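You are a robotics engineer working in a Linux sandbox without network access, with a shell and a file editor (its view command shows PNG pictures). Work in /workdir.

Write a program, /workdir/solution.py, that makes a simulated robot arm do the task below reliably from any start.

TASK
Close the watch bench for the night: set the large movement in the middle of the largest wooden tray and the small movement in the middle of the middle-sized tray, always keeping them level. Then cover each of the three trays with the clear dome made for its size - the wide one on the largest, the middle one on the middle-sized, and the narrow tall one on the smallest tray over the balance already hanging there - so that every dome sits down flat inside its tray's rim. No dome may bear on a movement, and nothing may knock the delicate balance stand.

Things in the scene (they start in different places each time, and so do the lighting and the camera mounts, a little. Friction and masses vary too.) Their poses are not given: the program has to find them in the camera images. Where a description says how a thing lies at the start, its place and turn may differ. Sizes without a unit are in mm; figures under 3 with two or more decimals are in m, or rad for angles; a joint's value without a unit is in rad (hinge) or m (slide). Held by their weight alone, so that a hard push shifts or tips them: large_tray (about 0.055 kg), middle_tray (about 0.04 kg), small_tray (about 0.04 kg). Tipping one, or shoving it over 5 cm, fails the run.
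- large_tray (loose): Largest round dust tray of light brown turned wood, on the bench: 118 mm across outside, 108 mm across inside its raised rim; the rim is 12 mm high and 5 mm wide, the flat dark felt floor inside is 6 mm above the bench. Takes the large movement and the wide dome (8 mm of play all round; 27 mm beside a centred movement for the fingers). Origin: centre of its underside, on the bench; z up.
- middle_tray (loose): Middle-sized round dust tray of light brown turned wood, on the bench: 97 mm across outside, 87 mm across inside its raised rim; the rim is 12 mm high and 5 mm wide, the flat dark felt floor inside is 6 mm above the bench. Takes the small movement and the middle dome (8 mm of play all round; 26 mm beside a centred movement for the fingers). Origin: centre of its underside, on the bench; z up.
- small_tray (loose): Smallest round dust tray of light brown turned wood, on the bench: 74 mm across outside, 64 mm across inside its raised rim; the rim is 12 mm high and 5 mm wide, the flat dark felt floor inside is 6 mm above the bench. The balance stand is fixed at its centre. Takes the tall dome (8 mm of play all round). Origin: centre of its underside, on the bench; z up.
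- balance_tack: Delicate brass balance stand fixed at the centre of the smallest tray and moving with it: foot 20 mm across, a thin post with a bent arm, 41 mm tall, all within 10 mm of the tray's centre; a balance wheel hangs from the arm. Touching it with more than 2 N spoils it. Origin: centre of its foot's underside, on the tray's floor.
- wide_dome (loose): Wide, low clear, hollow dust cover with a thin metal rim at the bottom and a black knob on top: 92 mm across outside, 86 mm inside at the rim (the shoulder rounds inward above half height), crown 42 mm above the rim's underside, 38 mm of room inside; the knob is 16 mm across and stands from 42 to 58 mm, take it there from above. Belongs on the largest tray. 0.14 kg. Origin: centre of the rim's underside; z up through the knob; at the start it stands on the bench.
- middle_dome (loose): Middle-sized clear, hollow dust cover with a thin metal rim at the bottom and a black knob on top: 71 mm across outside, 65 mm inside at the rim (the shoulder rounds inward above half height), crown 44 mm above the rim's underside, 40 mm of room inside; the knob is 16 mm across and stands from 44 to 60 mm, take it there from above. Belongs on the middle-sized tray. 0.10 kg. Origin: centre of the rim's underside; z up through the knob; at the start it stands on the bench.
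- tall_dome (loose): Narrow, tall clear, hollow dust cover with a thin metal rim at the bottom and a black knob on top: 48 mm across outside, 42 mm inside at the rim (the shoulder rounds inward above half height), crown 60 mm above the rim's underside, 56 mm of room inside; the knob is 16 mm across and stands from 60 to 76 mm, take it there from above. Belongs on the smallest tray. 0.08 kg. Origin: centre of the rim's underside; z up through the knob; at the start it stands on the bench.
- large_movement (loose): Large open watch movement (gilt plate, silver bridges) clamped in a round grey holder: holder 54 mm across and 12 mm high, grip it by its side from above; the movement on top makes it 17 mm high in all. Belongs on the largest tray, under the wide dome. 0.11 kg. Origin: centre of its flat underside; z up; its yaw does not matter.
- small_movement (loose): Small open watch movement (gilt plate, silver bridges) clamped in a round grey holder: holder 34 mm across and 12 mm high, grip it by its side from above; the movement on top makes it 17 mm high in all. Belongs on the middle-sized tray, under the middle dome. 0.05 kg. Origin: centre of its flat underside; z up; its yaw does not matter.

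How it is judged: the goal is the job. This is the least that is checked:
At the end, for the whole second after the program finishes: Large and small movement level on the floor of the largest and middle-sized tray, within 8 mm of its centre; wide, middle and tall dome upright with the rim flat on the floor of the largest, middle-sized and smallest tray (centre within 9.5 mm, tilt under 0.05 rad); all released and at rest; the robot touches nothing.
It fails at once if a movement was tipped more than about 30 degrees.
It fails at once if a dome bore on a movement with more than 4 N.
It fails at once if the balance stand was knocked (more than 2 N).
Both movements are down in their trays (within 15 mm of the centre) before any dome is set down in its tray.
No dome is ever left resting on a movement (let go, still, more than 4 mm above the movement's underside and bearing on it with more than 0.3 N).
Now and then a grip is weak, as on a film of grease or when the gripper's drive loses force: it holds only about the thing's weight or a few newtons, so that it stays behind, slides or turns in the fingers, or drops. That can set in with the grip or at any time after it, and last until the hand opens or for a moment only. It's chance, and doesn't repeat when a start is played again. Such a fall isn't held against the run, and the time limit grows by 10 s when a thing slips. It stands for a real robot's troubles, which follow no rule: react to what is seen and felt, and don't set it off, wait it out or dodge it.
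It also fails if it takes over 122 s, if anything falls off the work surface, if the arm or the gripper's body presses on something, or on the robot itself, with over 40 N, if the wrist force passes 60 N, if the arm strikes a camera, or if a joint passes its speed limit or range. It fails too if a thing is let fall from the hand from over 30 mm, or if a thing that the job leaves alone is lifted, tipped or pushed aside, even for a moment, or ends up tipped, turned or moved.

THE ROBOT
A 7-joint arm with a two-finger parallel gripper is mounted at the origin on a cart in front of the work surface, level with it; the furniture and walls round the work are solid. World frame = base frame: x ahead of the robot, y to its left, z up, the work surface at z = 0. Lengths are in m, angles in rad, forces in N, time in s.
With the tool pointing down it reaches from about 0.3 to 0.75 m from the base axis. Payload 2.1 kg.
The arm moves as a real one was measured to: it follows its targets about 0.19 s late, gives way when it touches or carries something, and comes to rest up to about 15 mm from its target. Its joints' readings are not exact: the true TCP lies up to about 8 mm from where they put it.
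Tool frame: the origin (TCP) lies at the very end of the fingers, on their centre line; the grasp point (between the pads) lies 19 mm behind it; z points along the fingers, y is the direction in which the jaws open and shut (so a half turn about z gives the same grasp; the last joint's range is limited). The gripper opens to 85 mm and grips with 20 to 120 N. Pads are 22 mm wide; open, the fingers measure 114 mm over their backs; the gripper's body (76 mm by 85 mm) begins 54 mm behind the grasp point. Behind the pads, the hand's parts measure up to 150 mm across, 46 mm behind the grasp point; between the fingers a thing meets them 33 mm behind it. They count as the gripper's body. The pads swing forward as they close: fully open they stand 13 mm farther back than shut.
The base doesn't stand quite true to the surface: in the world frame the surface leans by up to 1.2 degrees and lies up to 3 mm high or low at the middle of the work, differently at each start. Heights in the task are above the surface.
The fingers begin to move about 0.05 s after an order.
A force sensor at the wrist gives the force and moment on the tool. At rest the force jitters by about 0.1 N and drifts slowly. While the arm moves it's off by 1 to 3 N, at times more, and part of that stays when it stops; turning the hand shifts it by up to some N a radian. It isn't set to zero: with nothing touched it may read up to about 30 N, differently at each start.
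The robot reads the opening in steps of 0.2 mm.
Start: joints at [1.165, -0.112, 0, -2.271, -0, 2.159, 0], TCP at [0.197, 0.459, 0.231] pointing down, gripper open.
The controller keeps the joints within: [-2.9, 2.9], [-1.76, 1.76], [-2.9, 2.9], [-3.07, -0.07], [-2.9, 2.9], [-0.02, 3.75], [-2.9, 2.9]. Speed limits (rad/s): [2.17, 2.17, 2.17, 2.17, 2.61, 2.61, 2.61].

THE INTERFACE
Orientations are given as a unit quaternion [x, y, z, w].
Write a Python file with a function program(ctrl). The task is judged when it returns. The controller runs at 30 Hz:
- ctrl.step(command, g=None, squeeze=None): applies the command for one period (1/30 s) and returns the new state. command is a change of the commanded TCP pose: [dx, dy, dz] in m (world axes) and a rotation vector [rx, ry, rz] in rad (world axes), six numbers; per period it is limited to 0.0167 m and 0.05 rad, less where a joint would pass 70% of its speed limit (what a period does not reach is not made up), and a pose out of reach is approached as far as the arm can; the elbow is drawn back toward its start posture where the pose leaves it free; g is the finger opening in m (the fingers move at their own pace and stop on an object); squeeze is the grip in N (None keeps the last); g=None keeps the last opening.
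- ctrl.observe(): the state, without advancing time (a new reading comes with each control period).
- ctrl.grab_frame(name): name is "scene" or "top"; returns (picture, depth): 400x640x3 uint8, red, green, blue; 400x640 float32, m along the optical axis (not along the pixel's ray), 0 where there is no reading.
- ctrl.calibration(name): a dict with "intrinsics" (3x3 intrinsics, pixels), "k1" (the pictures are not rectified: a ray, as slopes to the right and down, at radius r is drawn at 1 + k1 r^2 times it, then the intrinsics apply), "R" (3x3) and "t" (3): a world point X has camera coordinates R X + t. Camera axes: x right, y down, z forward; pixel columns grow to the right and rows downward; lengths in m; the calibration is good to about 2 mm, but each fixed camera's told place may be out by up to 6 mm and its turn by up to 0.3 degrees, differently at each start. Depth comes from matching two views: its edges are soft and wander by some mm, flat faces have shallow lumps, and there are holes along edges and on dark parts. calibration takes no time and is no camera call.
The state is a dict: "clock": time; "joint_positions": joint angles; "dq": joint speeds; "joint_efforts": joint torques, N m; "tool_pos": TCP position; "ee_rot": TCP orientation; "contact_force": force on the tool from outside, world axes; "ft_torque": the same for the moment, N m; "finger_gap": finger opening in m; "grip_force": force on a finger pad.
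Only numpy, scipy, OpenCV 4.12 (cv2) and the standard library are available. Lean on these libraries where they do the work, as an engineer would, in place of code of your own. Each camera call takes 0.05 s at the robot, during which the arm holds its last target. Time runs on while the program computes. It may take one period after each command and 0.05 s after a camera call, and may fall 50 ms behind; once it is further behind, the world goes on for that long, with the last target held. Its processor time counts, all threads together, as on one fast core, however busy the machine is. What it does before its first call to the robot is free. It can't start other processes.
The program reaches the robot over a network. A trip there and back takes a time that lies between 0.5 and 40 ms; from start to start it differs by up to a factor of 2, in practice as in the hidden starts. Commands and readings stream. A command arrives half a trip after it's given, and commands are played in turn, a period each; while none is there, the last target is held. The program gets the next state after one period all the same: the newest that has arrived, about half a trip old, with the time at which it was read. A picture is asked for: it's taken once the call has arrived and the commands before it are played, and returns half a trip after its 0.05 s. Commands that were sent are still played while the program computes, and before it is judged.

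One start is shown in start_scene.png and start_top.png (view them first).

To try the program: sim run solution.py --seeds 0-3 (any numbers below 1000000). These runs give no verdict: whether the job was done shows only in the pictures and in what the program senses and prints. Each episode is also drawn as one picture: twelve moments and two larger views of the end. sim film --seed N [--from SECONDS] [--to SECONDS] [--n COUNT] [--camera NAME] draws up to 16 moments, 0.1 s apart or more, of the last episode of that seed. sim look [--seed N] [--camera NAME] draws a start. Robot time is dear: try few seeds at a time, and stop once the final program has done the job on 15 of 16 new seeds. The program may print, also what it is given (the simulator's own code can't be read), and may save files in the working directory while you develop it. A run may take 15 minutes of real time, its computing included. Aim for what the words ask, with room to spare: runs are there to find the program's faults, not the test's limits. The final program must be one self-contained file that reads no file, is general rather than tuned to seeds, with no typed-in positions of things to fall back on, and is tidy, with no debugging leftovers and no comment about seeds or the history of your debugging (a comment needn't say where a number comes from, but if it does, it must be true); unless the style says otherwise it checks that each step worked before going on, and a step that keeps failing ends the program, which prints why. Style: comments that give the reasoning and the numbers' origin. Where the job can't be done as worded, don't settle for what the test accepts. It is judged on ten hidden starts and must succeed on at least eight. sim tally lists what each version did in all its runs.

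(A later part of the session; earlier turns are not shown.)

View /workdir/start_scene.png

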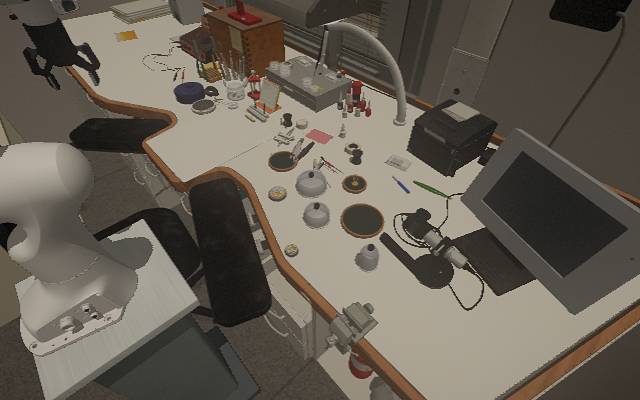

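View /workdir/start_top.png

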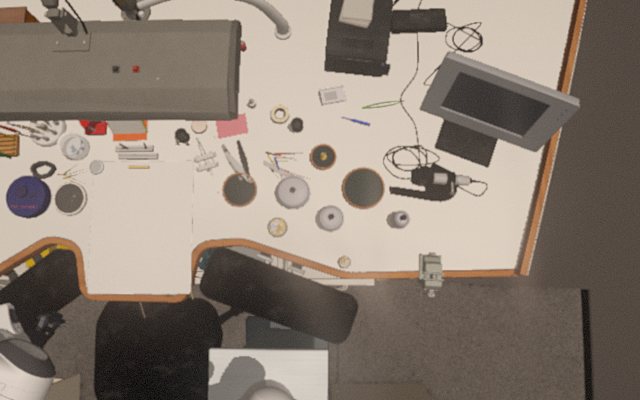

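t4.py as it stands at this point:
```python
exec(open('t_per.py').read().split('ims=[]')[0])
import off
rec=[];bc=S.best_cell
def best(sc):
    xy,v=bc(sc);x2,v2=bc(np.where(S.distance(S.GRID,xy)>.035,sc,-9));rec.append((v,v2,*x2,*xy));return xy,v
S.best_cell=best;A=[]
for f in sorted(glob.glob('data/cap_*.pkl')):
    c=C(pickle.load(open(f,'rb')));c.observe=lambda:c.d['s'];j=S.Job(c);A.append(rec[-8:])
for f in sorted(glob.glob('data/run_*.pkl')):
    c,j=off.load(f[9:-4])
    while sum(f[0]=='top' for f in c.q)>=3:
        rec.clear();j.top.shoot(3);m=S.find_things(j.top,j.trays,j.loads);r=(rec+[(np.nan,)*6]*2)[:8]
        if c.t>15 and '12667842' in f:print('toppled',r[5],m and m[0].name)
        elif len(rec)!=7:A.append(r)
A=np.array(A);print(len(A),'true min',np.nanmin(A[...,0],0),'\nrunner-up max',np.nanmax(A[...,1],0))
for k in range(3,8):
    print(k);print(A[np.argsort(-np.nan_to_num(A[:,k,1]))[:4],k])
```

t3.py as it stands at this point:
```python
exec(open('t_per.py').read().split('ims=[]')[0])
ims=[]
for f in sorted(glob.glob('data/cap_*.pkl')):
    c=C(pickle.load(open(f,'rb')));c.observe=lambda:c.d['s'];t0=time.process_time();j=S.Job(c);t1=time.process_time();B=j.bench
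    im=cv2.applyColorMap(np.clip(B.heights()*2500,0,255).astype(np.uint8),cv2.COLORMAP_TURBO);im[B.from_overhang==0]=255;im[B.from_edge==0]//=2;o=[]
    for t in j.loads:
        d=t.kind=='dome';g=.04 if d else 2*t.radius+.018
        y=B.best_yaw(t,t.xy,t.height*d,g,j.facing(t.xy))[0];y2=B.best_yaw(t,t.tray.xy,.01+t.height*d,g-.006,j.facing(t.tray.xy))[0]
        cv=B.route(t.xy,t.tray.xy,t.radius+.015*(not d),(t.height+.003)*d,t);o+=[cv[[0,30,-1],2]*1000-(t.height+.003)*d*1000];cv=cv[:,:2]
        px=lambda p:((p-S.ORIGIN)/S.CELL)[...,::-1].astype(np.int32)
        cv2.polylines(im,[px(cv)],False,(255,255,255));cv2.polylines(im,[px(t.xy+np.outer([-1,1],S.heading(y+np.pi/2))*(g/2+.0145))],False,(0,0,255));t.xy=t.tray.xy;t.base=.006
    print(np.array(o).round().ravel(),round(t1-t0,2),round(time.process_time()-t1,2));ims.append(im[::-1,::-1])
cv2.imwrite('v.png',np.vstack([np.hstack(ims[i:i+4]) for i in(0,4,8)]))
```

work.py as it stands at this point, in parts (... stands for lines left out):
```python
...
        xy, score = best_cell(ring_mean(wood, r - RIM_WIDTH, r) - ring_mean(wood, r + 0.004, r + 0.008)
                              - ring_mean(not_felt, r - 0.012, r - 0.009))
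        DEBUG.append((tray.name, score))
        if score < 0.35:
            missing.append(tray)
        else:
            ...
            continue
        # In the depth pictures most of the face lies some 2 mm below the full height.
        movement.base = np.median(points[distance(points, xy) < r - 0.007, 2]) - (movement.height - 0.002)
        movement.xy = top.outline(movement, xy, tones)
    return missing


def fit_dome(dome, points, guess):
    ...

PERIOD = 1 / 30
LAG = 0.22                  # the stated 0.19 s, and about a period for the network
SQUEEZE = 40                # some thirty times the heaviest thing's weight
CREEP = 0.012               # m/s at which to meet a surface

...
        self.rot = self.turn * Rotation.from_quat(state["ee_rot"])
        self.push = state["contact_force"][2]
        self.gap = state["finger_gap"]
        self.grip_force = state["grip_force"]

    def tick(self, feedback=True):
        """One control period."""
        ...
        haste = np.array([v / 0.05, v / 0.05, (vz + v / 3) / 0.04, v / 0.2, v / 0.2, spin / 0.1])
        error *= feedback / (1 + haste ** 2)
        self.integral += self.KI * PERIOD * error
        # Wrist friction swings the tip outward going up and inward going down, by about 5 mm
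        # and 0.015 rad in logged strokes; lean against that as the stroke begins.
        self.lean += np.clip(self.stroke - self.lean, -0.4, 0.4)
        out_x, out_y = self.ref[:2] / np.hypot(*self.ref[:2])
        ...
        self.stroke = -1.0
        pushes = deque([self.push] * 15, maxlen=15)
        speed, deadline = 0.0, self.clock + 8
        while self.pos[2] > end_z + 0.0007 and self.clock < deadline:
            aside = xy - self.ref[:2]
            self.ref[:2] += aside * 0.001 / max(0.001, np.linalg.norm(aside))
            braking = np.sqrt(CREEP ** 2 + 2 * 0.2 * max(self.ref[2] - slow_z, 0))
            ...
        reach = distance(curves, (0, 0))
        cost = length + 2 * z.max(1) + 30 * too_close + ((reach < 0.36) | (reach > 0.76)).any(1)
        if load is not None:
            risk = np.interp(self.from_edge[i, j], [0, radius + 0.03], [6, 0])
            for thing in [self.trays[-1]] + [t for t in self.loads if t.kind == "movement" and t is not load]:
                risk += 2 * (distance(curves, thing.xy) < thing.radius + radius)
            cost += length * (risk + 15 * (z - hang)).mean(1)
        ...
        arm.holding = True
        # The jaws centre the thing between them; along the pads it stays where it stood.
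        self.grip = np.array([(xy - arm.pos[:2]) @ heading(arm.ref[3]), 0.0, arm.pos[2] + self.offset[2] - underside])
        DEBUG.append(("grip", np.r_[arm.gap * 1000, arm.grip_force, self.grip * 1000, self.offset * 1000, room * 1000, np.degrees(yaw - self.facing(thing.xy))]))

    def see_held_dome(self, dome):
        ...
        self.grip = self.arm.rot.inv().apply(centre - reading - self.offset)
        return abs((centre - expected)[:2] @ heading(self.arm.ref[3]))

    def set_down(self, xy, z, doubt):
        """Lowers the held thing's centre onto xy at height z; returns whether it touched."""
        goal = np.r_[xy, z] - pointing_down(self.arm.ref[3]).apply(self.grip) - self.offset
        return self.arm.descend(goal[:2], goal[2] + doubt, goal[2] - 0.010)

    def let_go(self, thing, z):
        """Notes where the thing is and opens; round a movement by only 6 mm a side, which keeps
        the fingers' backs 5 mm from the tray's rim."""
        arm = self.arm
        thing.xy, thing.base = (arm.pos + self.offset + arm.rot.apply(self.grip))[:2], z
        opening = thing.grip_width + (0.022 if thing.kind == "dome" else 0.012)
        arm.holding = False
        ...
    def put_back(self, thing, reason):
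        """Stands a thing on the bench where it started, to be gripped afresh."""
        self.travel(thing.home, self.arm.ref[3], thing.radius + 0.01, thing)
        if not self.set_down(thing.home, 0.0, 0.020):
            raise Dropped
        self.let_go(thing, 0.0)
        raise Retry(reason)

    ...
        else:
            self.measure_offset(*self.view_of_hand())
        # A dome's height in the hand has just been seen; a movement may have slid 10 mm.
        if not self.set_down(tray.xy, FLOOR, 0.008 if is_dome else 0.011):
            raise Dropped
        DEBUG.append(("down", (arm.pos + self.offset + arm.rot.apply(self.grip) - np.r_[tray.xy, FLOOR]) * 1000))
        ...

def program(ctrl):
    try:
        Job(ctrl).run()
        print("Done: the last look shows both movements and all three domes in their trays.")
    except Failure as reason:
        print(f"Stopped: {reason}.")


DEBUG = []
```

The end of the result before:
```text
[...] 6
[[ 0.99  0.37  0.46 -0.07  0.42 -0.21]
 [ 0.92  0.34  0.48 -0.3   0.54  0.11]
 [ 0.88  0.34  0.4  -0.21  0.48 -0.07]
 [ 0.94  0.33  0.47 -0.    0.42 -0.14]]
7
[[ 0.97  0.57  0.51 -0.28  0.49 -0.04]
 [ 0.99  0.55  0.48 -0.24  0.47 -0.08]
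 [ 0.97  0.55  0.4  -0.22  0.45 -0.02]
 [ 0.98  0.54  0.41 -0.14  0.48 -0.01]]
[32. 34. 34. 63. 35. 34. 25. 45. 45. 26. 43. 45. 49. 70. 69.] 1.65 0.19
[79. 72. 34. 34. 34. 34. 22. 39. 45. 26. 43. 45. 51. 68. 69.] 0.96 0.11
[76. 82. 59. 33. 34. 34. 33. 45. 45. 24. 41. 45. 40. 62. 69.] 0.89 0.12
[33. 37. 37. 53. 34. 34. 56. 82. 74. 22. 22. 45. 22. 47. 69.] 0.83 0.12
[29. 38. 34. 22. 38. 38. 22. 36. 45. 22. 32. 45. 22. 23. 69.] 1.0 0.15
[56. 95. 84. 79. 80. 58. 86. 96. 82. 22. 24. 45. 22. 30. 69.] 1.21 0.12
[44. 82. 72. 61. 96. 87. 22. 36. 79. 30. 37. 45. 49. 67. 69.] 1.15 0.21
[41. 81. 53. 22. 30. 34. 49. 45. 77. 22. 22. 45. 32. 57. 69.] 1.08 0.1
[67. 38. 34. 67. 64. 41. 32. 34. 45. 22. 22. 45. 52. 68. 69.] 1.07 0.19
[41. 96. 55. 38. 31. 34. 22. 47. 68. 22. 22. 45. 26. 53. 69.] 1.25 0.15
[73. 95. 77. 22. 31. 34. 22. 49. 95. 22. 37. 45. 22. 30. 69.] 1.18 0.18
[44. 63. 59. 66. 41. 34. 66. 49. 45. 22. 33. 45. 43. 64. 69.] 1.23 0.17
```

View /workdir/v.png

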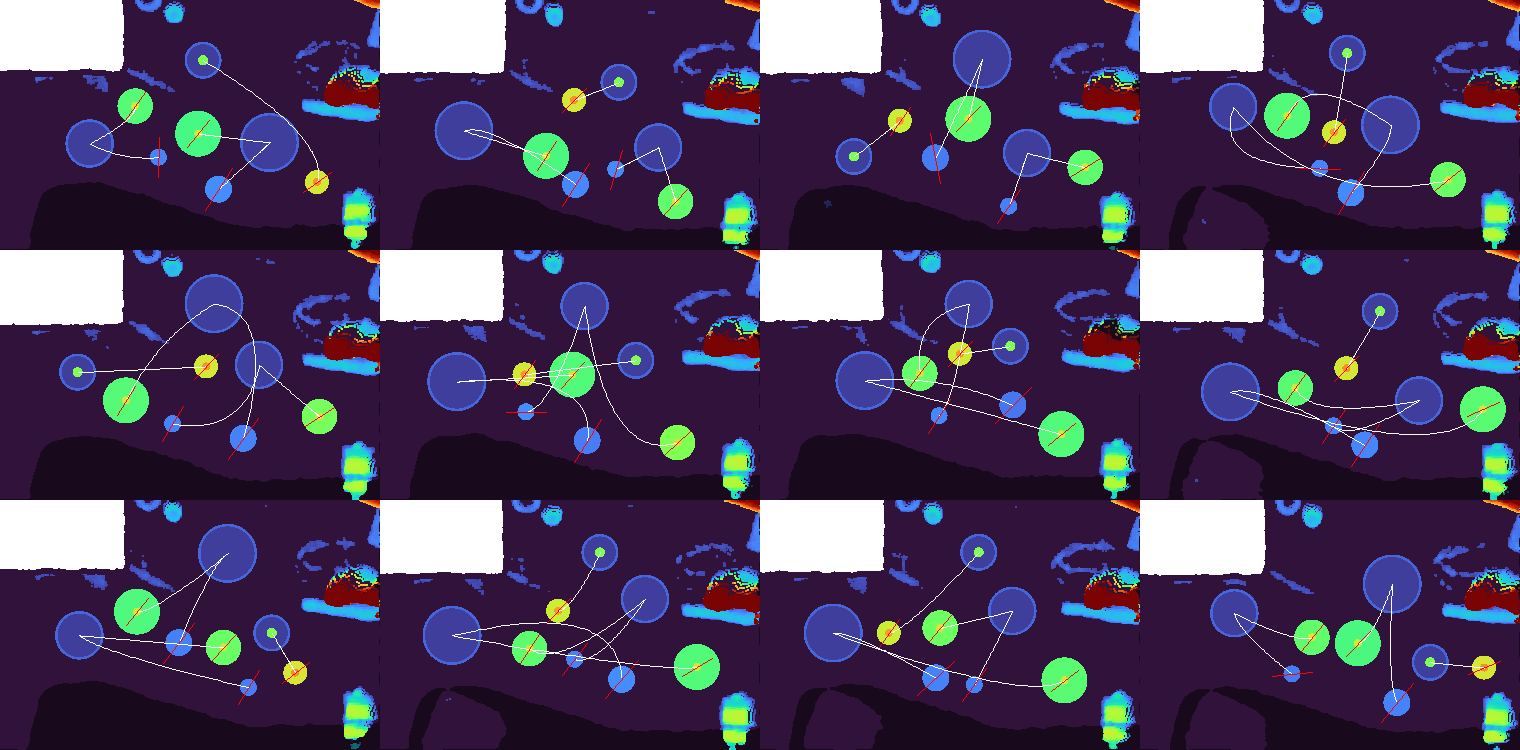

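```bash
cd /workdir; python3 - <<'E'
exec(open('ed.py').read())
rep("""        movement.xy = top.outline(movement, xy, tones)
""","""        movement.xy = top.outline(movement, xy, tones)
        lump[distance(GRID, xy) < r] = 0
""")
rep("if score < 0.35:","if score < 0.3:")
rep("""            risk = np.interp(self.from_edge[i, j], [0, radius + 0.03], [6, 0])
""","""            # Falling from there it would leave the bench, or hit a dome and tumble.
            risk = np.interp(self.from_edge[i, j], [0.015, 0.035], [10, 0]) + 2 * (z - hang > 0.060)
""")
rep("""        while self.pos[2] > end_z + 0.0007 and self.clock < deadline:
""","""        while self.pos[2] > end_z + 0.0007:
            if self.clock > deadline:
                raise Failure("the arm does not follow on the way down")
""")
between("    def set_down","    def let_go",'''    def held_centre(self):
        return self.arm.pos + self.offset + self.arm.rot.apply(self.grip)

    def set_down(self, thing, xy, z, doubt):
        """Lowers the held thing onto xy at height z until it touches, creeping the last doubt."""
        goal = np.r_[xy, z] - pointing_down(self.arm.ref[3]).apply(self.grip) - self.offset
        if not self.arm.descend(goal[:2], goal[2] + doubt, goal[2] - 0.010):
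            self.let_go(thing, z)       # 10 mm too low already: nothing can fall from here
            raise Retry("nothing touched down")

''')
rep("thing.xy, thing.base = (arm.pos + self.offset + arm.rot.apply(self.grip))[:2], z","thing.xy, thing.base = self.held_centre()[:2], z")
rep("""        if not self.set_down(thing.home, 0.0, 0.020):
            raise Dropped
""","""        self.set_down(thing, thing.home, 0.0, 0.020)
""")
between("        if not self.set_down(tray.xy","    def fetch",'''        self.set_down(thing, tray.xy, FLOOR, 0.008 if is_dome else 0.011)
        seen = is_dome and np.isfinite(self.see_held_dome(thing))
        centre = self.held_centre()
        DEBUG.append(("down", (centre - np.r_[tray.xy, FLOOR]) * 1000))
        # 6.5 mm off centre a dome is still 1.5 mm inside the rim. Higher than a slide in the
        # pads can explain, the thing stands on something else than the felt.
        if distance(centre, tray.xy) > 0.0065 or centre[2] - FLOOR > (0.009 if seen else 0.016):
            self.put_back(thing, "it did not come down on the middle of the tray's floor")
        thing.seated = seen
        self.let_go(thing, FLOOR)

''')
rep("""        Job(ctrl).run()
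        print("Done: the last look shows both movements and all three domes in their trays.")
    except Failure as reason:
        print(f"Stopped: {reason}.")
""","""        job = Job(ctrl)
        job.run()
    except Failure as reason:
        print(f"Stopped: {reason}.")
    else:
        print("Done. Last seen off their trays' centres by: "
              + ", ".join(f"{t.name} {1000 * distance(t.xy, t.tray.xy):.1f} mm" for t in job.loads))
""")
rep("""        self.grip_force = state["grip_force"]
""","")
rep("arm.gap * 1000, arm.grip_force,","arm.gap * 1000,")
rep("""    def let_go(self, thing, z):
        \"\"\"Notes where the thing is and opens; round a movement by only 6 mm a side, which keeps
        the fingers' backs 5 mm from the tray's rim.\"\"\"""","""    def let_go(self, thing, z):
        \"\"\"Notes where the thing is and opens: round a movement by only 6 mm a side, since the
        14.5 mm thick fingers have 26 mm between it and the tray's rim.\"\"\"""")
rep("""        # Wrist friction swings the tip outward going up and inward going down, by about 5 mm
        # and 0.015 rad in logged strokes; lean against that as the stroke begins.""","""        # Wrist friction swings the tip outward going up and inward going down, by roughly 5 mm
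        # and 0.015 rad either way when uncorrected; lean against that as the stroke begins.""")
rep("# some thirty times the heaviest thing's weight","# about thirty times the heaviest thing's weight")
save()
E
cat > mk.sh <<'E'
grep -v 'DEBUG' work.py | sed -e :a -e '/^\n*$/{$d;N;ba' -e '}' > solution.py
E
sh mk.sh; OMP_NUM_THREADS=1 python3 t4.py work | sed -n 5,6p; OMP_NUM_THREADS=1 python3 t3.py work; cat solution.py | sed -n '205,760p'
```

View /workdir/v.png

```text
25 true min [0.65 0.51 0.7  0.87 0.96 0.96 0.88 0.95] 
runner-up max [0.08 0.17 0.2  0.42 0.46 0.41 0.37 0.49]
[24. 34. 34. 63. 38. 34. 25. 45. 45. 26. 43. 45. 22. 22. 69.] 1.04 0.14
[79. 62. 34. 34. 34. 34. 22. 39. 45. 26. 43. 45. 49. 67. 69.] 0.95 0.14
[75. 66. 34. 28. 34. 34. 33. 45. 45. 24. 41. 45. 36. 58. 69.] 1.11 0.13
[22. 37. 37. 53. 26. 36. 31. 44. 78. 22. 22. 45. 22. 47. 69.] 0.91 0.11
[29. 38. 34. 22. 38. 38. 22. 36. 45. 22. 32. 45. 22. 23. 69.] 1.39 0.17
[26. 40. 34. 96. 82. 38. 22. 22. 45. 22. 24. 45. 22. 27. 69.] 1.4 0.16
[25. 39. 34. 56. 95. 90. 22. 30. 45. 30. 37. 45. 46. 65. 69.] 1.19 0.18
[38. 65. 34. 22. 30. 34. 51. 40. 77. 22. 22. 45. 29. 54. 69.] 1.14 0.17
[67. 38. 34. 55. 24. 35. 32. 34. 45. 22. 22. 45. 49. 66. 69.] 1.2 0.18
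[22. 66. 52. 38. 31. 34. 22. 50. 68. 22. 22. 45. 26. 53. 69.] 1.25 0.16
[39. 52. 37. 22. 31. 34. 22. 25. 95. 22. 37. 45. 22. 26. 69.] 1.46 0.18
[44. 63. 59. 66. 34. 34. 66. 48. 45. 22. 33. 45. 43. 64. 69.] 1.04 0.11
        """Refines a thing's place on its sharpest round feature. Seen from the side, a short
        cylinder's outline is symmetric about the point half way up, hence the heights."""
        bright, warm = tones
        if thing.kind == "tray":            # felt to wood
            return self.fit_circle(warm, xy, (FLOOR + RIM_HEIGHT) / 2, thing.radius - RIM_WIDTH)
        if thing.kind == "dome":            # black knob to clear cover
            return self.fit_circle(bright, xy, thing.base + thing.height + KNOB_HEIGHT / 2, KNOB_RADIUS)
        # bright plate to the grey holder, of which about 3 mm show round it
        return self.fit_circle(-bright, xy, thing.base + 0.014, thing.radius - 0.003)


def covers(dome, movement):
    return (dome.kind == "dome" and dome.xy is not None and movement.xy is not None
            and distance(dome.xy, movement.xy) < dome.radius + movement.radius / 2)


def find_things(top, trays, loads):
    """Places every thing that the top camera sees, and returns those it does not see.
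    Ring filters of the known sizes find each to a cell or two; its outline does the rest."""
    tones = top.tones()
    bright, warm = (top.sample(tone, GRID, RIM_HEIGHT) for tone in tones)
    cloud = top.cloud()
    heights = np.nan_to_num(cloud[..., 2])
    low, high = top.sample(heights, GRID, 0.017), top.sample(heights, GRID, 0.045)
    points = cloud[(heights > 0.008) & (heights < 0.12)]
    missing = []

    # A tray is a thin warm ring round something darker; the bench's wooden edge is no ring.
    wood = np.clip((warm - 0.06) / 0.12, 0, 1)
    not_felt = np.maximum(wood, (bright > 0.7) & (low < RIM_HEIGHT))    # a dome may hide the felt
    for tray in trays:
        r = tray.radius
        xy, score = best_cell(ring_mean(wood, r - RIM_WIDTH, r) - ring_mean(wood, r + 0.004, r + 0.008)
                              - ring_mean(not_felt, r - 0.012, r - 0.009))
        if score < 0.3:
            missing.append(tray)
        else:
            tray.xy = top.outline(tray, xy, tones)

    # The depth camera sees a dome as solid: a round plateau of its width and height, with a
    # dark knob near the middle. 28 mm is above a movement in its tray and below any crown.
    # The widest is sought first, so that a narrower one cannot be found inside it.
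    raised = high > 0.028
    under_dome = np.zeros_like(raised)
    for dome in (t for t in loads if t.kind == "dome"):
        r = dome.radius
        crown = (high > dome.height - 0.010) & (high < dome.height + 0.028) & ~under_dome
        plateau = np.minimum(ring_mean(crown, 0, 0.7 * r), ring_mean(raised, r - 0.012, r - 0.006))
        shade = top.sample(tones[0], GRID, dome.height + KNOB_HEIGHT)
        contrast = 1 - ring_mean(shade, 0, 0.005) / (ring_mean(shade, 0.011, 0.016) + 0.05)
        knob = np.clip(ndimage.maximum_filter(contrast, 9) / 0.4, 0, 1)     # 8 mm aside if it leans
        xy, score = best_cell(knob * plateau - ring_mean(raised, r + 0.003, r + 0.009))
        if score < 0.6:
            missing.append(dome)
            continue
        under_dome |= distance(GRID, xy) < r + 0.006
        r = distance(points, xy)    # the crown is flat just outside the knob
        dome.base = np.median(points[(r > KNOB_RADIUS + 0.002) & (r < KNOB_RADIUS + 0.009), 2]) - dome.height
        dome.xy = top.outline(dome, xy, tones)

    # A movement is a low, partly gilt disc that stands above its surroundings.
    # The balance stand and the trays' rims are warm too, but too small or too thin for that.
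    ground = np.zeros_like(low)
    for tray in trays:
        if tray not in missing:
            ground[distance(GRID, tray.xy) < tray.radius] = FLOOR
    standing = np.clip((low - ground - 0.004) / 0.007, 0, 1) * ~under_dome
    lump = standing * (low < 0.038)
    for movement in (t for t in loads if t.kind == "movement"):
        if any(covers(dome, movement) for dome in loads):
            continue        # hidden from the depth camera; it stays where it was last seen
        r = movement.radius
        gilt = np.clip(ring_mean((warm > 0.07) & (bright > 0.45), 0, r - 0.004) / 0.15, 0, 1)
        filled = np.minimum(ring_mean(lump, 0, r - 0.004), ring_mean(lump, r - 0.009, r - 0.004))
        xy, score = best_cell(gilt * filled - ring_mean(standing, r + 0.003, r + 0.008))
        if score < 0.6:
            missing.append(movement)
            continue
        # In the depth pictures most of the face lies some 2 mm below the full height.
        movement.base = np.median(points[distance(points, xy) < r - 0.007, 2]) - (movement.height - 0.002)
        movement.xy = top.outline(movement, xy, tones)
        lump[distance(GRID, xy) < r] = 0
    return missing


def fit_dome(dome, points, guess):
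    """Fits a dome's outer surface to the depth points round guess (the centre of its rim).
    Returns that centre and the share of those points that lie on the surface."""
    r, z = distance(points, guess), points[:, 2] - guess[2]
    points = points[(r > KNOB_RADIUS + 0.005) & (r < dome.radius + 0.012) & (z > 0.008) & (z < dome.height + 0.006)]
    if len(points) < 40:
        return guess, 0.0

    def misfit(centre):     # signed distance from a cylinder with a rounded upper edge
        out = distance(points, centre) - (dome.radius - SHOULDER)
        up = points[:, 2] - centre[2] - (dome.height - SHOULDER)
        return np.hypot(np.maximum(out, 0), np.maximum(up, 0)) + np.minimum(np.maximum(out, up), 0) - SHOULDER

    fit = least_squares(misfit, guess, loss="cauchy", f_scale=0.001, xtol=1e-4)
    return fit.x, np.mean(np.abs(fit.fun) < 0.002)


def register(top, scene, trays, domes):
    """Turns and shifts the top camera's frame in the bench plane onto the scene camera's.
    The domes go first: their fit has the reach for the 15 mm by which the two may disagree."""
    points = scene.cloud().reshape(-1, 3)
    points = points[on_map(points) & (points[:, 2] > 0.005)]
    seen = []
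    for dome in domes:
        centre = np.r_[dome.xy, 0.0]
        for _ in range(2):
            centre, _ = fit_dome(dome, points, centre)
        seen.append(centre[:2])
    from_top = np.array([thing.xy for thing in domes + trays])
    shift = np.median(seen - from_top[:len(domes)], axis=0)
    tones = scene.tones()
    seen += [scene.outline(tray, tray.xy + shift, tones) for tray in trays]

    def misfit(p):
        return (from_top + p[:2] + p[2] * from_top[:, ::-1] * (-1, 1) - seen).ravel()

    fit = least_squares(misfit, np.r_[shift, 0], loss="soft_l1", f_scale=0.001)
    if np.median(np.abs(fit.fun)) > 0.003:
        raise Failure("the two cameras do not agree on where the trays and domes are")
    top.change_frame(Rotation.from_rotvec([0, 0, fit.x[2]]), np.r_[fit.x[:2], 0])


# ------------------------------------------------------------------ the arm

PERIOD = 1 / 30
LAG = 0.22                  # the stated 0.19 s, and about a period for the network
SQUEEZE = 40                # about thirty times the heaviest thing's weight
CREEP = 0.012               # m/s at which to meet a surface


def pointing_down(yaw):
    return Rotation.from_euler("xz", [np.pi, yaw])


def pads_back(gap):
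    """How far the fingertips stand behind the TCP. They swing on an arc; this one has the
    stated 13 mm at the full 85 mm."""
    return 0.0575 - np.sqrt(0.0575 ** 2 - (gap / 2 - 0.0055) ** 2)


class Dropped(Exception):
    """The thing that was in the fingers is gone."""


class Arm:
    """Leads the TCP, pointing down, along a reference (x, y, z, yaw).

    Positions are the joints' readings, turned and shifted like the bench frame. Joint friction
    leaves the arm 5 to 10 mm off its target, so a PI loop works on the difference between the
    reading and where the reference was LAG ago. With about twice this KP the arm rings
    sideways."""

    KP, KI = 0.45, 2.8

    def __init__(self, ctrl, turn, shift):
        self.ctrl, self.turn, self.shift = ctrl, turn, shift
        self.read(ctrl.observe())
        pad_axis = self.rot.apply([1, 0, 0])
        self.ref = np.r_[self.pos, np.arctan2(pad_axis[1], pad_axis[0])]
        self.history = deque([np.r_[self.clock, self.ref]], maxlen=12)
        self.sent_pos, self.sent_rot = self.pos, self.rot
        self.integral = np.zeros(6)
        self.stroke = self.lean = 0.0       # +1 in a stroke up, -1 down; lean follows it smoothly
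        self.opening = self.gap
        self.holding = False

    def read(self, state):
        self.clock = state["clock"]
        self.pos = self.turn.apply(state["tool_pos"]) + self.shift
        self.rot = self.turn * Rotation.from_quat(state["ee_rot"])
        self.push = state["contact_force"][2]
        self.gap = state["finger_gap"]

    def tick(self, feedback=True):
        """One control period."""
        self.history.append(np.r_[self.clock, self.ref])
        past = np.array(self.history)
        due = np.array([np.interp(self.clock - LAG, past[:, 0], column) for column in past.T[1:]])
        error = np.r_[due[:3] - self.pos, (pointing_down(due[3]) * self.rot.inv()).as_rotvec()]
        # Along a fast move the error is mostly mistimed lag, so there the loop is faded out.
        vx, vy, vz, spin = np.ptp(past[:, 1:], axis=0) / (self.history.maxlen * PERIOD)
        v = np.hypot(vx, vy)
        haste = np.array([v / 0.05, v / 0.05, (vz + v / 3) / 0.04, v / 0.2, v / 0.2, spin / 0.1])
        error *= feedback / (1 + haste ** 2)
        self.integral += self.KI * PERIOD * error
        # Wrist friction swings the tip outward going up and inward going down, by roughly 5 mm
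        # and 0.015 rad either way when uncorrected; lean against that as the stroke begins.
        self.lean += np.clip(self.stroke - self.lean, -0.4, 0.4)
        out_x, out_y = self.ref[:2] / np.hypot(*self.ref[:2])
        lean = self.lean * np.array([-0.005 * out_x, -0.005 * out_y, 0.002, -0.015 * out_y, 0.015 * out_x, 0])
        trim = self.integral + self.KP * error + lean

        # Steps stay inside the controller's limits, since it would not make up what it cuts off.
        move = self.ref[:3] + trim[:3] - self.sent_pos
        twist = (Rotation.from_rotvec(trim[3:]) * pointing_down(self.ref[3]) * self.sent_rot.inv()).as_rotvec()
        move *= 0.016 / max(0.016, np.linalg.norm(move))
        twist *= 0.045 / max(0.045, np.linalg.norm(twist))
        self.sent_pos = self.sent_pos + move
        self.sent_rot = Rotation.from_rotvec(twist) * self.sent_rot
        command = self.turn.inv().apply([move, twist]).ravel()
        self.read(self.ctrl.step(command, self.opening, SQUEEZE))
        # Only shut fingers prove a loss. At any other gap the thing may still hang there.
        if self.holding and self.gap < 0.006:
            raise Dropped

    def follow(self, path, speed, acceleration):
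        """Runs along a row of references, starting and stopping softly (a half cosine)."""
        steps = np.diff(path, axis=0)
        # 0.3 m count for a radian: at most about 1 rad/s, well below the last joint's limit.
        run = np.r_[0, np.cumsum(np.maximum(np.linalg.norm(steps[:, :3], axis=1), 0.3 * np.abs(steps[:, 3])))]
        seconds = max(np.pi / 2 * run[-1] / speed, np.pi * np.sqrt(run[-1] / 2 / acceleration))
        for phase in np.linspace(0, np.pi, int(seconds / PERIOD) + 2)[1:]:
            along = run[-1] * (1 - np.cos(phase)) / 2
            self.ref = np.array([np.interp(along, run, column) for column in path.T])
            self.tick()

    def rise(self, z):
        if z > self.ref[2]:
            self.stroke = 1.0
            self.follow(np.array([self.ref, np.r_[self.ref[:2], z, self.ref[3]]]), 0.12, 0.35)

    def settle(self, tolerance, seconds):
        """Waits, for at most that long, until the arm is still and near its reference."""
        for _ in range(round(seconds / PERIOD)):
            before = self.pos
            self.tick()
            if np.linalg.norm(self.pos - self.ref[:3]) < tolerance and np.linalg.norm(self.pos - before) < 0.0003:
                return

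    def descend(self, xy, slow_z, end_z):
        """Goes down over xy, at CREEP from slow_z on, until it touches (True) or is at end_z.

        The force reading drifts and has no zero, so a touch is a rise over the readings of a
        moment ago. It must last, which the 1 to 3 N of noise from moving does not."""
        self.stroke = -1.0
        pushes = deque([self.push] * 15, maxlen=15)
        speed, deadline = 0.0, self.clock + 8
        while self.pos[2] > end_z + 0.0007:
            if self.clock > deadline:
                raise Failure("the arm does not follow on the way down")
            aside = xy - self.ref[:2]
            self.ref[:2] += aside * 0.001 / max(0.001, np.linalg.norm(aside))
            braking = np.sqrt(CREEP ** 2 + 2 * 0.2 * max(self.ref[2] - slow_z, 0))
            # It slows down while it is off the line, so that it never comes in from the side.
            allowed = np.interp(distance(self.pos, xy), [0.003, 0.006], [0.09, 0.002])
            speed = min(speed + 0.3 * PERIOD, braking, allowed)
            self.ref[2] = max(self.ref[2] - speed * PERIOD, end_z - 0.001)
            self.tick()
            unloaded = np.median(list(pushes)[:10])
            pushes.append(self.push)
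            if self.push - unloaded > 2.5 + 30 * (speed - CREEP) and self.is_pressing(unloaded):
                self.stay()
                return True
        self.stay()
        return False

    def is_pressing(self, unloaded):
        """Holds the target, which is some 3 mm or more ahead of the arm: in a real touch the
        push lasts and the arm gets no further."""
        pushes, z = [], self.pos[2]
        for _ in range(5):
            self.tick(feedback=False)
            pushes.append(self.push)
        return np.median(pushes) - unloaded > 1.5 and z - self.pos[2] < 0.0015

    def stay(self):
        """Makes the place where the arm is its reference."""
        self.ref[:3] = self.pos
        self.history.clear()

    def move_fingers(self, opening):
< truncated lines 291-303 >
...  """A height map of what stands on and hangs over the bench, and the ways round it."""

    def __init__(self, top, trays, loads):
        self.trays, self.loads = trays, loads
        top.depth = cv2.medianBlur(np.nan_to_num(top.depth), 3)
        points = top.cloud()[top.depth > 0]
        points = points[on_map(points)]
        heights = np.full(IN_REACH.shape, -1.0, np.float32)
        np.maximum.at(heights, cell_of(points[:, :2]), points[:, 2])
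        heights = cv2.dilate(heights, np.ones((2, 2)))      # a pixel is a little wider than a cell
        # What is over 0.3 m high (the lamp) overhangs: the hand passes under it, the wrist not.
        self.from_overhang = CELL * ndimage.distance_transform_edt(heights < 0.3)
        # The bench is the patch of level ground that the trays stand on.
        patches = ndimage.label(cv2.medianBlur(heights, 5) > -0.012)[0]
        bench = ndimage.binary_fill_holes(patches == patches[cell_of(trays[0].xy)])
        self.from_edge = CELL * ndimage.distance_transform_edt(bench)
        self.clutter = np.where((heights > 0.007) & (self.from_overhang > 0.012), heights, 0)
        for thing in trays + loads:     # these move; the taller, the wider their blur in depth
            self.clutter[distance(GRID, thing.xy) < thing.radius + 0.008 + thing.height / 6] = 0

    def heights(self, without=None):
        chart = self.clutter.copy()
        discs = [(self.trays[-1].xy, 0, STAND_RADIUS, STAND_TOP)]
        for tray in self.trays:
            discs += [(tray.xy, 0, tray.radius, FLOOR), (tray.xy, tray.radius - RIM_WIDTH, tray.radius, RIM_HEIGHT)]
        for thing in self.loads:
            if thing is not without:
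                discs.append((thing.xy, 0, thing.radius, thing.base + thing.height))
                if thing.kind == "dome":
                    discs.append((thing.xy, 0, KNOB_RADIUS, thing.base + thing.height + KNOB_HEIGHT))
        for xy, inner, outer, z in discs:
            (i0, i1), (j0, j1) = cell_of(xy + np.array([[-outer], [outer]]))
            window = np.s_[i0:i1 + 1, j0:j1 + 1]
            r = distance(GRID[window], xy)
            chart[window] = np.maximum(chart[window], z * ((r >= inner) & (r <= outer)))
        return chart

    def best_yaw(self, thing, xy, tip_z, gap, preferred):
        """The yaw nearest the preferred one that leaves the hand 12 mm of room (or else the
        most) when it stands at xy, opened to gap, with its fingertips at tip_z; and that room."""
        chart = self.heights(without=thing)
        near = (distance(GRID, xy) < 0.14) & (chart > tip_z + 0.003)
        offsets, above_tips = GRID[near] - xy, chart[near] - tip_z
        yaws = preferred + np.radians(np.arange(-90, 91, 7.5))
        yaws = yaws[np.abs(yaws - np.arctan2(xy[1], xy[0])) < 2.5]     # the last joint ends at 2.9
        along = np.abs(heading(yaws) @ offsets.T)
        across = np.abs(heading(yaws + np.pi / 2) @ offsets.T)
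        # The hand as boxes, from the stated sizes and depth pictures of it: height above the
        # tips, half width, and the span from the axis in the jaws' direction.
        boxes = [(0.000, 0.011, gap / 2 - 0.009, gap / 2 + 0.0145),     # fingers
                 (0.036, 0.020, -1, gap / 2 + 0.033),                   # their links
                 (0.052, 0.020, -1, 0.075),                             # knuckles
                 (0.060, 0.038, -1, 0.043)]                             # body
        room = np.full(len(yaws), 0.012)
        for bottom, half_width, inner, outer in boxes:
            outside = np.maximum(along - half_width, np.maximum(inner - across, across - outer))
            room = np.minimum(room, outside[:, above_tips > bottom - 0.005].min(1, initial=1))
        best = np.argmax(room - 0.003 * np.abs(yaws - preferred))
        return yaws[best], room[best]

    def route(self, start, goal, radius, hang, load=None):
        """A path (x, y, z) for the TCP from above start to above goal, for a hand or load of
        that radius that reaches hang below the TCP. A load may fall at any moment, so it goes
        low, away from the bench's edge, and round the balance and the movements if it can."""
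        chart = cv2.dilate(self.heights(without=load), np.ones((3, 3)))[::3, ::3]

        def widened(reach):
            size = 2 * int(reach / (3 * CELL) + 1) + 1
            return cv2.dilate(chart, cv2.getStructuringElement(cv2.MORPH_ELLIPSE, (size, size)))

        # 22 mm of headroom: a thing can slide 12 mm down the pads and still hang there, and the
        # arm sags some 5 mm on the way. The links, 36 mm up, reach out 75 mm at any yaw.
        needed = np.maximum(widened(radius + 0.012) + hang + 0.022, widened(0.085) - 0.036 + 0.015)

        # Candidates are parabolas, bowed to either side by different amounts.
        chord = goal - start
        side = chord[::-1] * (-1, 1) / max(np.linalg.norm(chord), 0.05)
        bends = np.array([start + a * chord + b * side for a in (0.15, 0.5, 0.85) for b in np.linspace(-0.3, 0.3, 31)])
        u = np.linspace(0, 1, 60)[:, None]
        curves = (1 - u) ** 2 * start + 2 * u * (1 - u) * bends[:, None] + u ** 2 * goal
        i, j = cell_of(curves)
        z = needed[i // 3, j // 3]
        length = distance(curves[:, 1:], curves[:, :-1]).sum(1)
        # The wrist, about 50 mm in radius, is level with the lamp.
        overhang = self.from_overhang[i, j]
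        too_close = np.maximum(min(0.09, overhang[0, 0], overhang[0, -1]) - overhang.min(1), 0)
        reach = distance(curves, (0, 0))
        cost = length + 2 * z.max(1) + 30 * too_close + ((reach < 0.36) | (reach > 0.76)).any(1)
        if load is not None:
            # Falling from there it would leave the bench, or hit a dome and tumble.
            risk = np.interp(self.from_edge[i, j], [0.015, 0.035], [10, 0]) + 2 * (z - hang > 0.060)
            for thing in [self.trays[-1]] + [t for t in self.loads if t.kind == "movement" and t is not load]:
                risk += 2 * (distance(curves, thing.xy) < thing.radius + radius)
            cost += length * (risk + 15 * (z - hang)).mean(1)
        best = np.argmin(cost)
        curve, z = curves[best], z[best]
        # Steps in the height become ramps of 1 in 2, whose corners are then rounded from above.
        z = (z - distance(curve[:, None], curve) / 2).max(1)
        z = ndimage.uniform_filter1d(ndimage.maximum_filter1d(z, 9), 9, mode="nearest")
        return np.c_[curve, z]


# ------------------------------------------------------------------ the job

# Where the arm waits for a look: toward its start, outside the top camera's view of the work.
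PARK = np.array([0.40, 0.24])
# The gripper's base, as measured in depth pictures: a cylinder from 130 to 175 mm behind the
# TCP. The middle of it is used, as the height is known only to about 10 mm at first.
BASE_RADIUS, BASE_SPAN = 0.0375, (-0.165, -0.140)
# Compared with where held things were then seen, that fit lies this far to the camera's right.
BASE_BIAS = 0.0017
ATTEMPTS = 4


def in_place(thing):
    """A movement may be 5 mm off centre (8 are allowed). That keeps it clear of its dome, which
    has 15.5 mm of room round a centred movement and 8 mm of play in the tray."""
    off_centre, off_floor = distance(thing.xy, thing.tray.xy), abs(thing.base - FLOOR)
    if thing.kind == "movement":
        return off_centre < 0.005 and off_floor < 0.005
    return thing.seated and off_centre < 0.0085 and off_floor < 0.007


class Job:
    def __init__(self, ctrl):
        self.ctrl = ctrl
        self.trays, self.loads = make_things()
        self.top, self.scene = Camera(ctrl, "top"), Camera(ctrl, "scene")
        self.top.shoot(3)
        self.scene.shoot(3)
        self.top.level()
        self.arm = Arm(ctrl, *self.scene.level())
        self.locate_all()
        register(self.top, self.scene, self.trays, [t for t in self.loads if t.kind == "dome"])
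        self.locate_all()
        self.bench = Bench(self.top, self.trays, self.loads)
        for thing in self.loads:
            thing.home = thing.xy
        self.offset = np.zeros(3)       # true TCP minus its reading
        self.touches = []               # that difference in height, at each touch of the bench
        self.grip = np.zeros(3)         # centre of the held thing's underside, in the tool frame

    # ---- looking

    def locate_all(self):
        for more_frames in (5, 5, 0):
            missing = find_things(self.top, self.trays, self.loads)
            if not missing:
                return
            if more_frames:
                self.top.shoot(more_frames)
        raise Failure("cannot see, standing upright and in reach, the " + ", ".join(t.name for t in missing))

    def survey(self):
        """Takes the arm out of the picture and finds everything anew."""
        self.travel(PARK, self.arm.ref[3], 0.06, lowest=0.11)
        self.top.shoot(3)
        self.locate_all()
        for dome in self.loads:
            if dome.kind == "dome" and not dome.seated and distance(dome.xy, dome.tray.xy) < 0.005:
                dome.seated = self.fell_into_place(dome)

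    def fell_into_place(self, dome):
        """A dome with one side on the tray's rim (over 8 mm off centre) leans back, so that its
        knob can look centred. The line from the knob through the body, which is about half
        way down, leads to where its rim really is."""
        self.scene.shoot(3)
        body, share = fit_dome(dome, self.scene.cloud().reshape(-1, 3), np.r_[dome.xy, dome.base])
        return share > 0.5 and distance(2 * body[:2] - dome.xy, dome.tray.xy) < 0.005

    def touches_tray(self, thing):
        return any(distance(thing.xy, tray.xy) < tray.radius + thing.radius for tray in self.trays)

    def view_of_hand(self):
        """The scene camera's points round the still hand, and the arm's reading at that time."""
        before = self.arm.pos
        self.scene.shoot(2)
        self.arm.read(self.ctrl.observe())
        reading = (before + self.arm.pos) / 2
        points = self.scene.cloud().reshape(-1, 3)
        return points[np.all(np.abs(points[:, :2] - reading[:2]) < 0.09, axis=1)], reading

    def measure_offset(self, points, reading):
        """Finds the gripper's axis among the points; returns whether it was seen well."""
        local = self.arm.rot.inv().apply(points - reading - self.offset)
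        local = local[(local[:, 2] > BASE_SPAN[0]) & (local[:, 2] < BASE_SPAN[1])
                      & (distance(local, (0, 0)) < BASE_RADIUS + 0.02)]
        if len(local) < 60:
            return False
        fit = least_squares(lambda axis: distance(local, axis) - BASE_RADIUS, np.zeros(2),
                            loss="cauchy", f_scale=0.001, xtol=1e-4)
        if np.mean(np.abs(fit.fun) < 0.002) < 0.5:
            return False
        left = heading(self.facing(reading[:2]) + np.pi / 2)
        self.offset[:2] += self.arm.rot.apply(np.r_[fit.x, 0])[:2] + BASE_BIAS * left
        return True

    def facing(self, xy):
        """The yaw at which the scene camera looks through between the fingers."""
        dx, dy = xy - self.scene.position[:2]
        return np.arctan2(dy, dx)

    # ---- moving

    def travel(self, xy, yaw, radius, load=None, lowest=0.0, opening=None):
        """Up, then across at a safe height until the TCP is above xy."""
        arm = self.arm
        hang = self.grip[2] if load else 0.0
        path = self.bench.route(arm.ref[:2] + self.offset[:2], xy, radius, hang, load)
        # Until the bench has been touched the hand's height may be out by 8 + 6 mm.
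        path[:, 2] += 0 if self.touches else 0.014
        if load is None:    # nothing is gained by keeping an empty hand low
            path[:, 2] = max(path[:, 2].max(), lowest)
        path -= self.offset
        arm.rise(path[0, 2])
        for _ in range(15):     # the arm lags: it must be nearly up before it sets off
            if arm.pos[2] > path[0, 2] - 0.008:
                break
            arm.tick()
        if opening is not None:     # not sooner: the fingers start out round the last thing
            arm.opening = opening
        arm.stroke = 0.0
        path[:, 2] += np.linspace(arm.ref[2] - path[0, 2], 0, len(path))    # if it starts higher
        # A load goes slowly, so that it would land upright rather than tumble.
        speed, acceleration = (0.2, 0.5) if load else (0.36, 1.0)
        arm.follow(np.c_[path, np.linspace(arm.ref[3], yaw, len(path))], speed, acceleration)
        arm.settle(0.005, 0.8)

    def pick(self, thing):
        arm = self.arm
        is_dome = thing.kind == "dome"
        opening = thing.grip_width + (0.024 if is_dome else 0.018)
        # Heights from depth are out by up to 3 mm, so a thing that seems near the bench is on it.
        underside = thing.base if self.touches_tray(thing) or thing.base > 0.005 else 0.0
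        # The support is what lies under the fingertips, and the tips are to close just above it:
        # 3.5 mm over a crown leaves 12 mm of knob in the pads, 1.5 mm leave 10 of a holder.
        support, clearance = (underside + thing.height, 0.0035) if is_dome else (underside, 0.0015)
        yaw, room = self.bench.best_yaw(thing, thing.xy, support, opening, self.facing(thing.xy))
        # A movement that fell into a tray close to the rim has to be gripped above the rim.
        over_rim = not is_dome and room < 0.001 and support > FLOOR / 2 and self.touches_tray(thing)
        if over_rim:
            support = RIM_HEIGHT
            yaw, _ = self.bench.best_yaw(thing, thing.xy, support, opening, self.facing(thing.xy))
        self.travel(thing.xy, yaw, max(opening, arm.gap) / 2 + 0.02, opening=opening)
        if not any(self.measure_offset(*self.view_of_hand()) for _ in range(2)):
            raise Retry("the scene camera did not see the hand")

        thing.seated = False
        xy = thing.xy - self.offset[:2]
        level = support - pads_back(opening) - self.offset[2]   # the reading with the open tips on the support
        above = pads_back(opening) - pads_back(thing.grip_width) + clearance    # the tips come down in closing
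        if is_dome or over_rim:
            touched = arm.descend(xy, level + above + 0.005, level + above)
            doubt = 0.008
        else:
            # A 12 mm holder leaves no room for a guessed height: feel for what it stands on.
            doubt = 0.007 if self.touches else 0.016
            touched = arm.descend(xy, level + doubt, level - doubt - 0.008)
            if not touched:
                raise Retry("the fingers did not find the bench")
        if touched:
            if arm.pos[2] > level + doubt:
                raise Retry("the fingers met something on the way down")
            if not is_dome and not self.touches_tray(thing):
                self.touches.append(-pads_back(opening) - arm.pos[2])
                self.offset[2] = np.median(self.touches)
            arm.rise(arm.pos[2] + above)
            arm.settle(0.001, 0.8)
```

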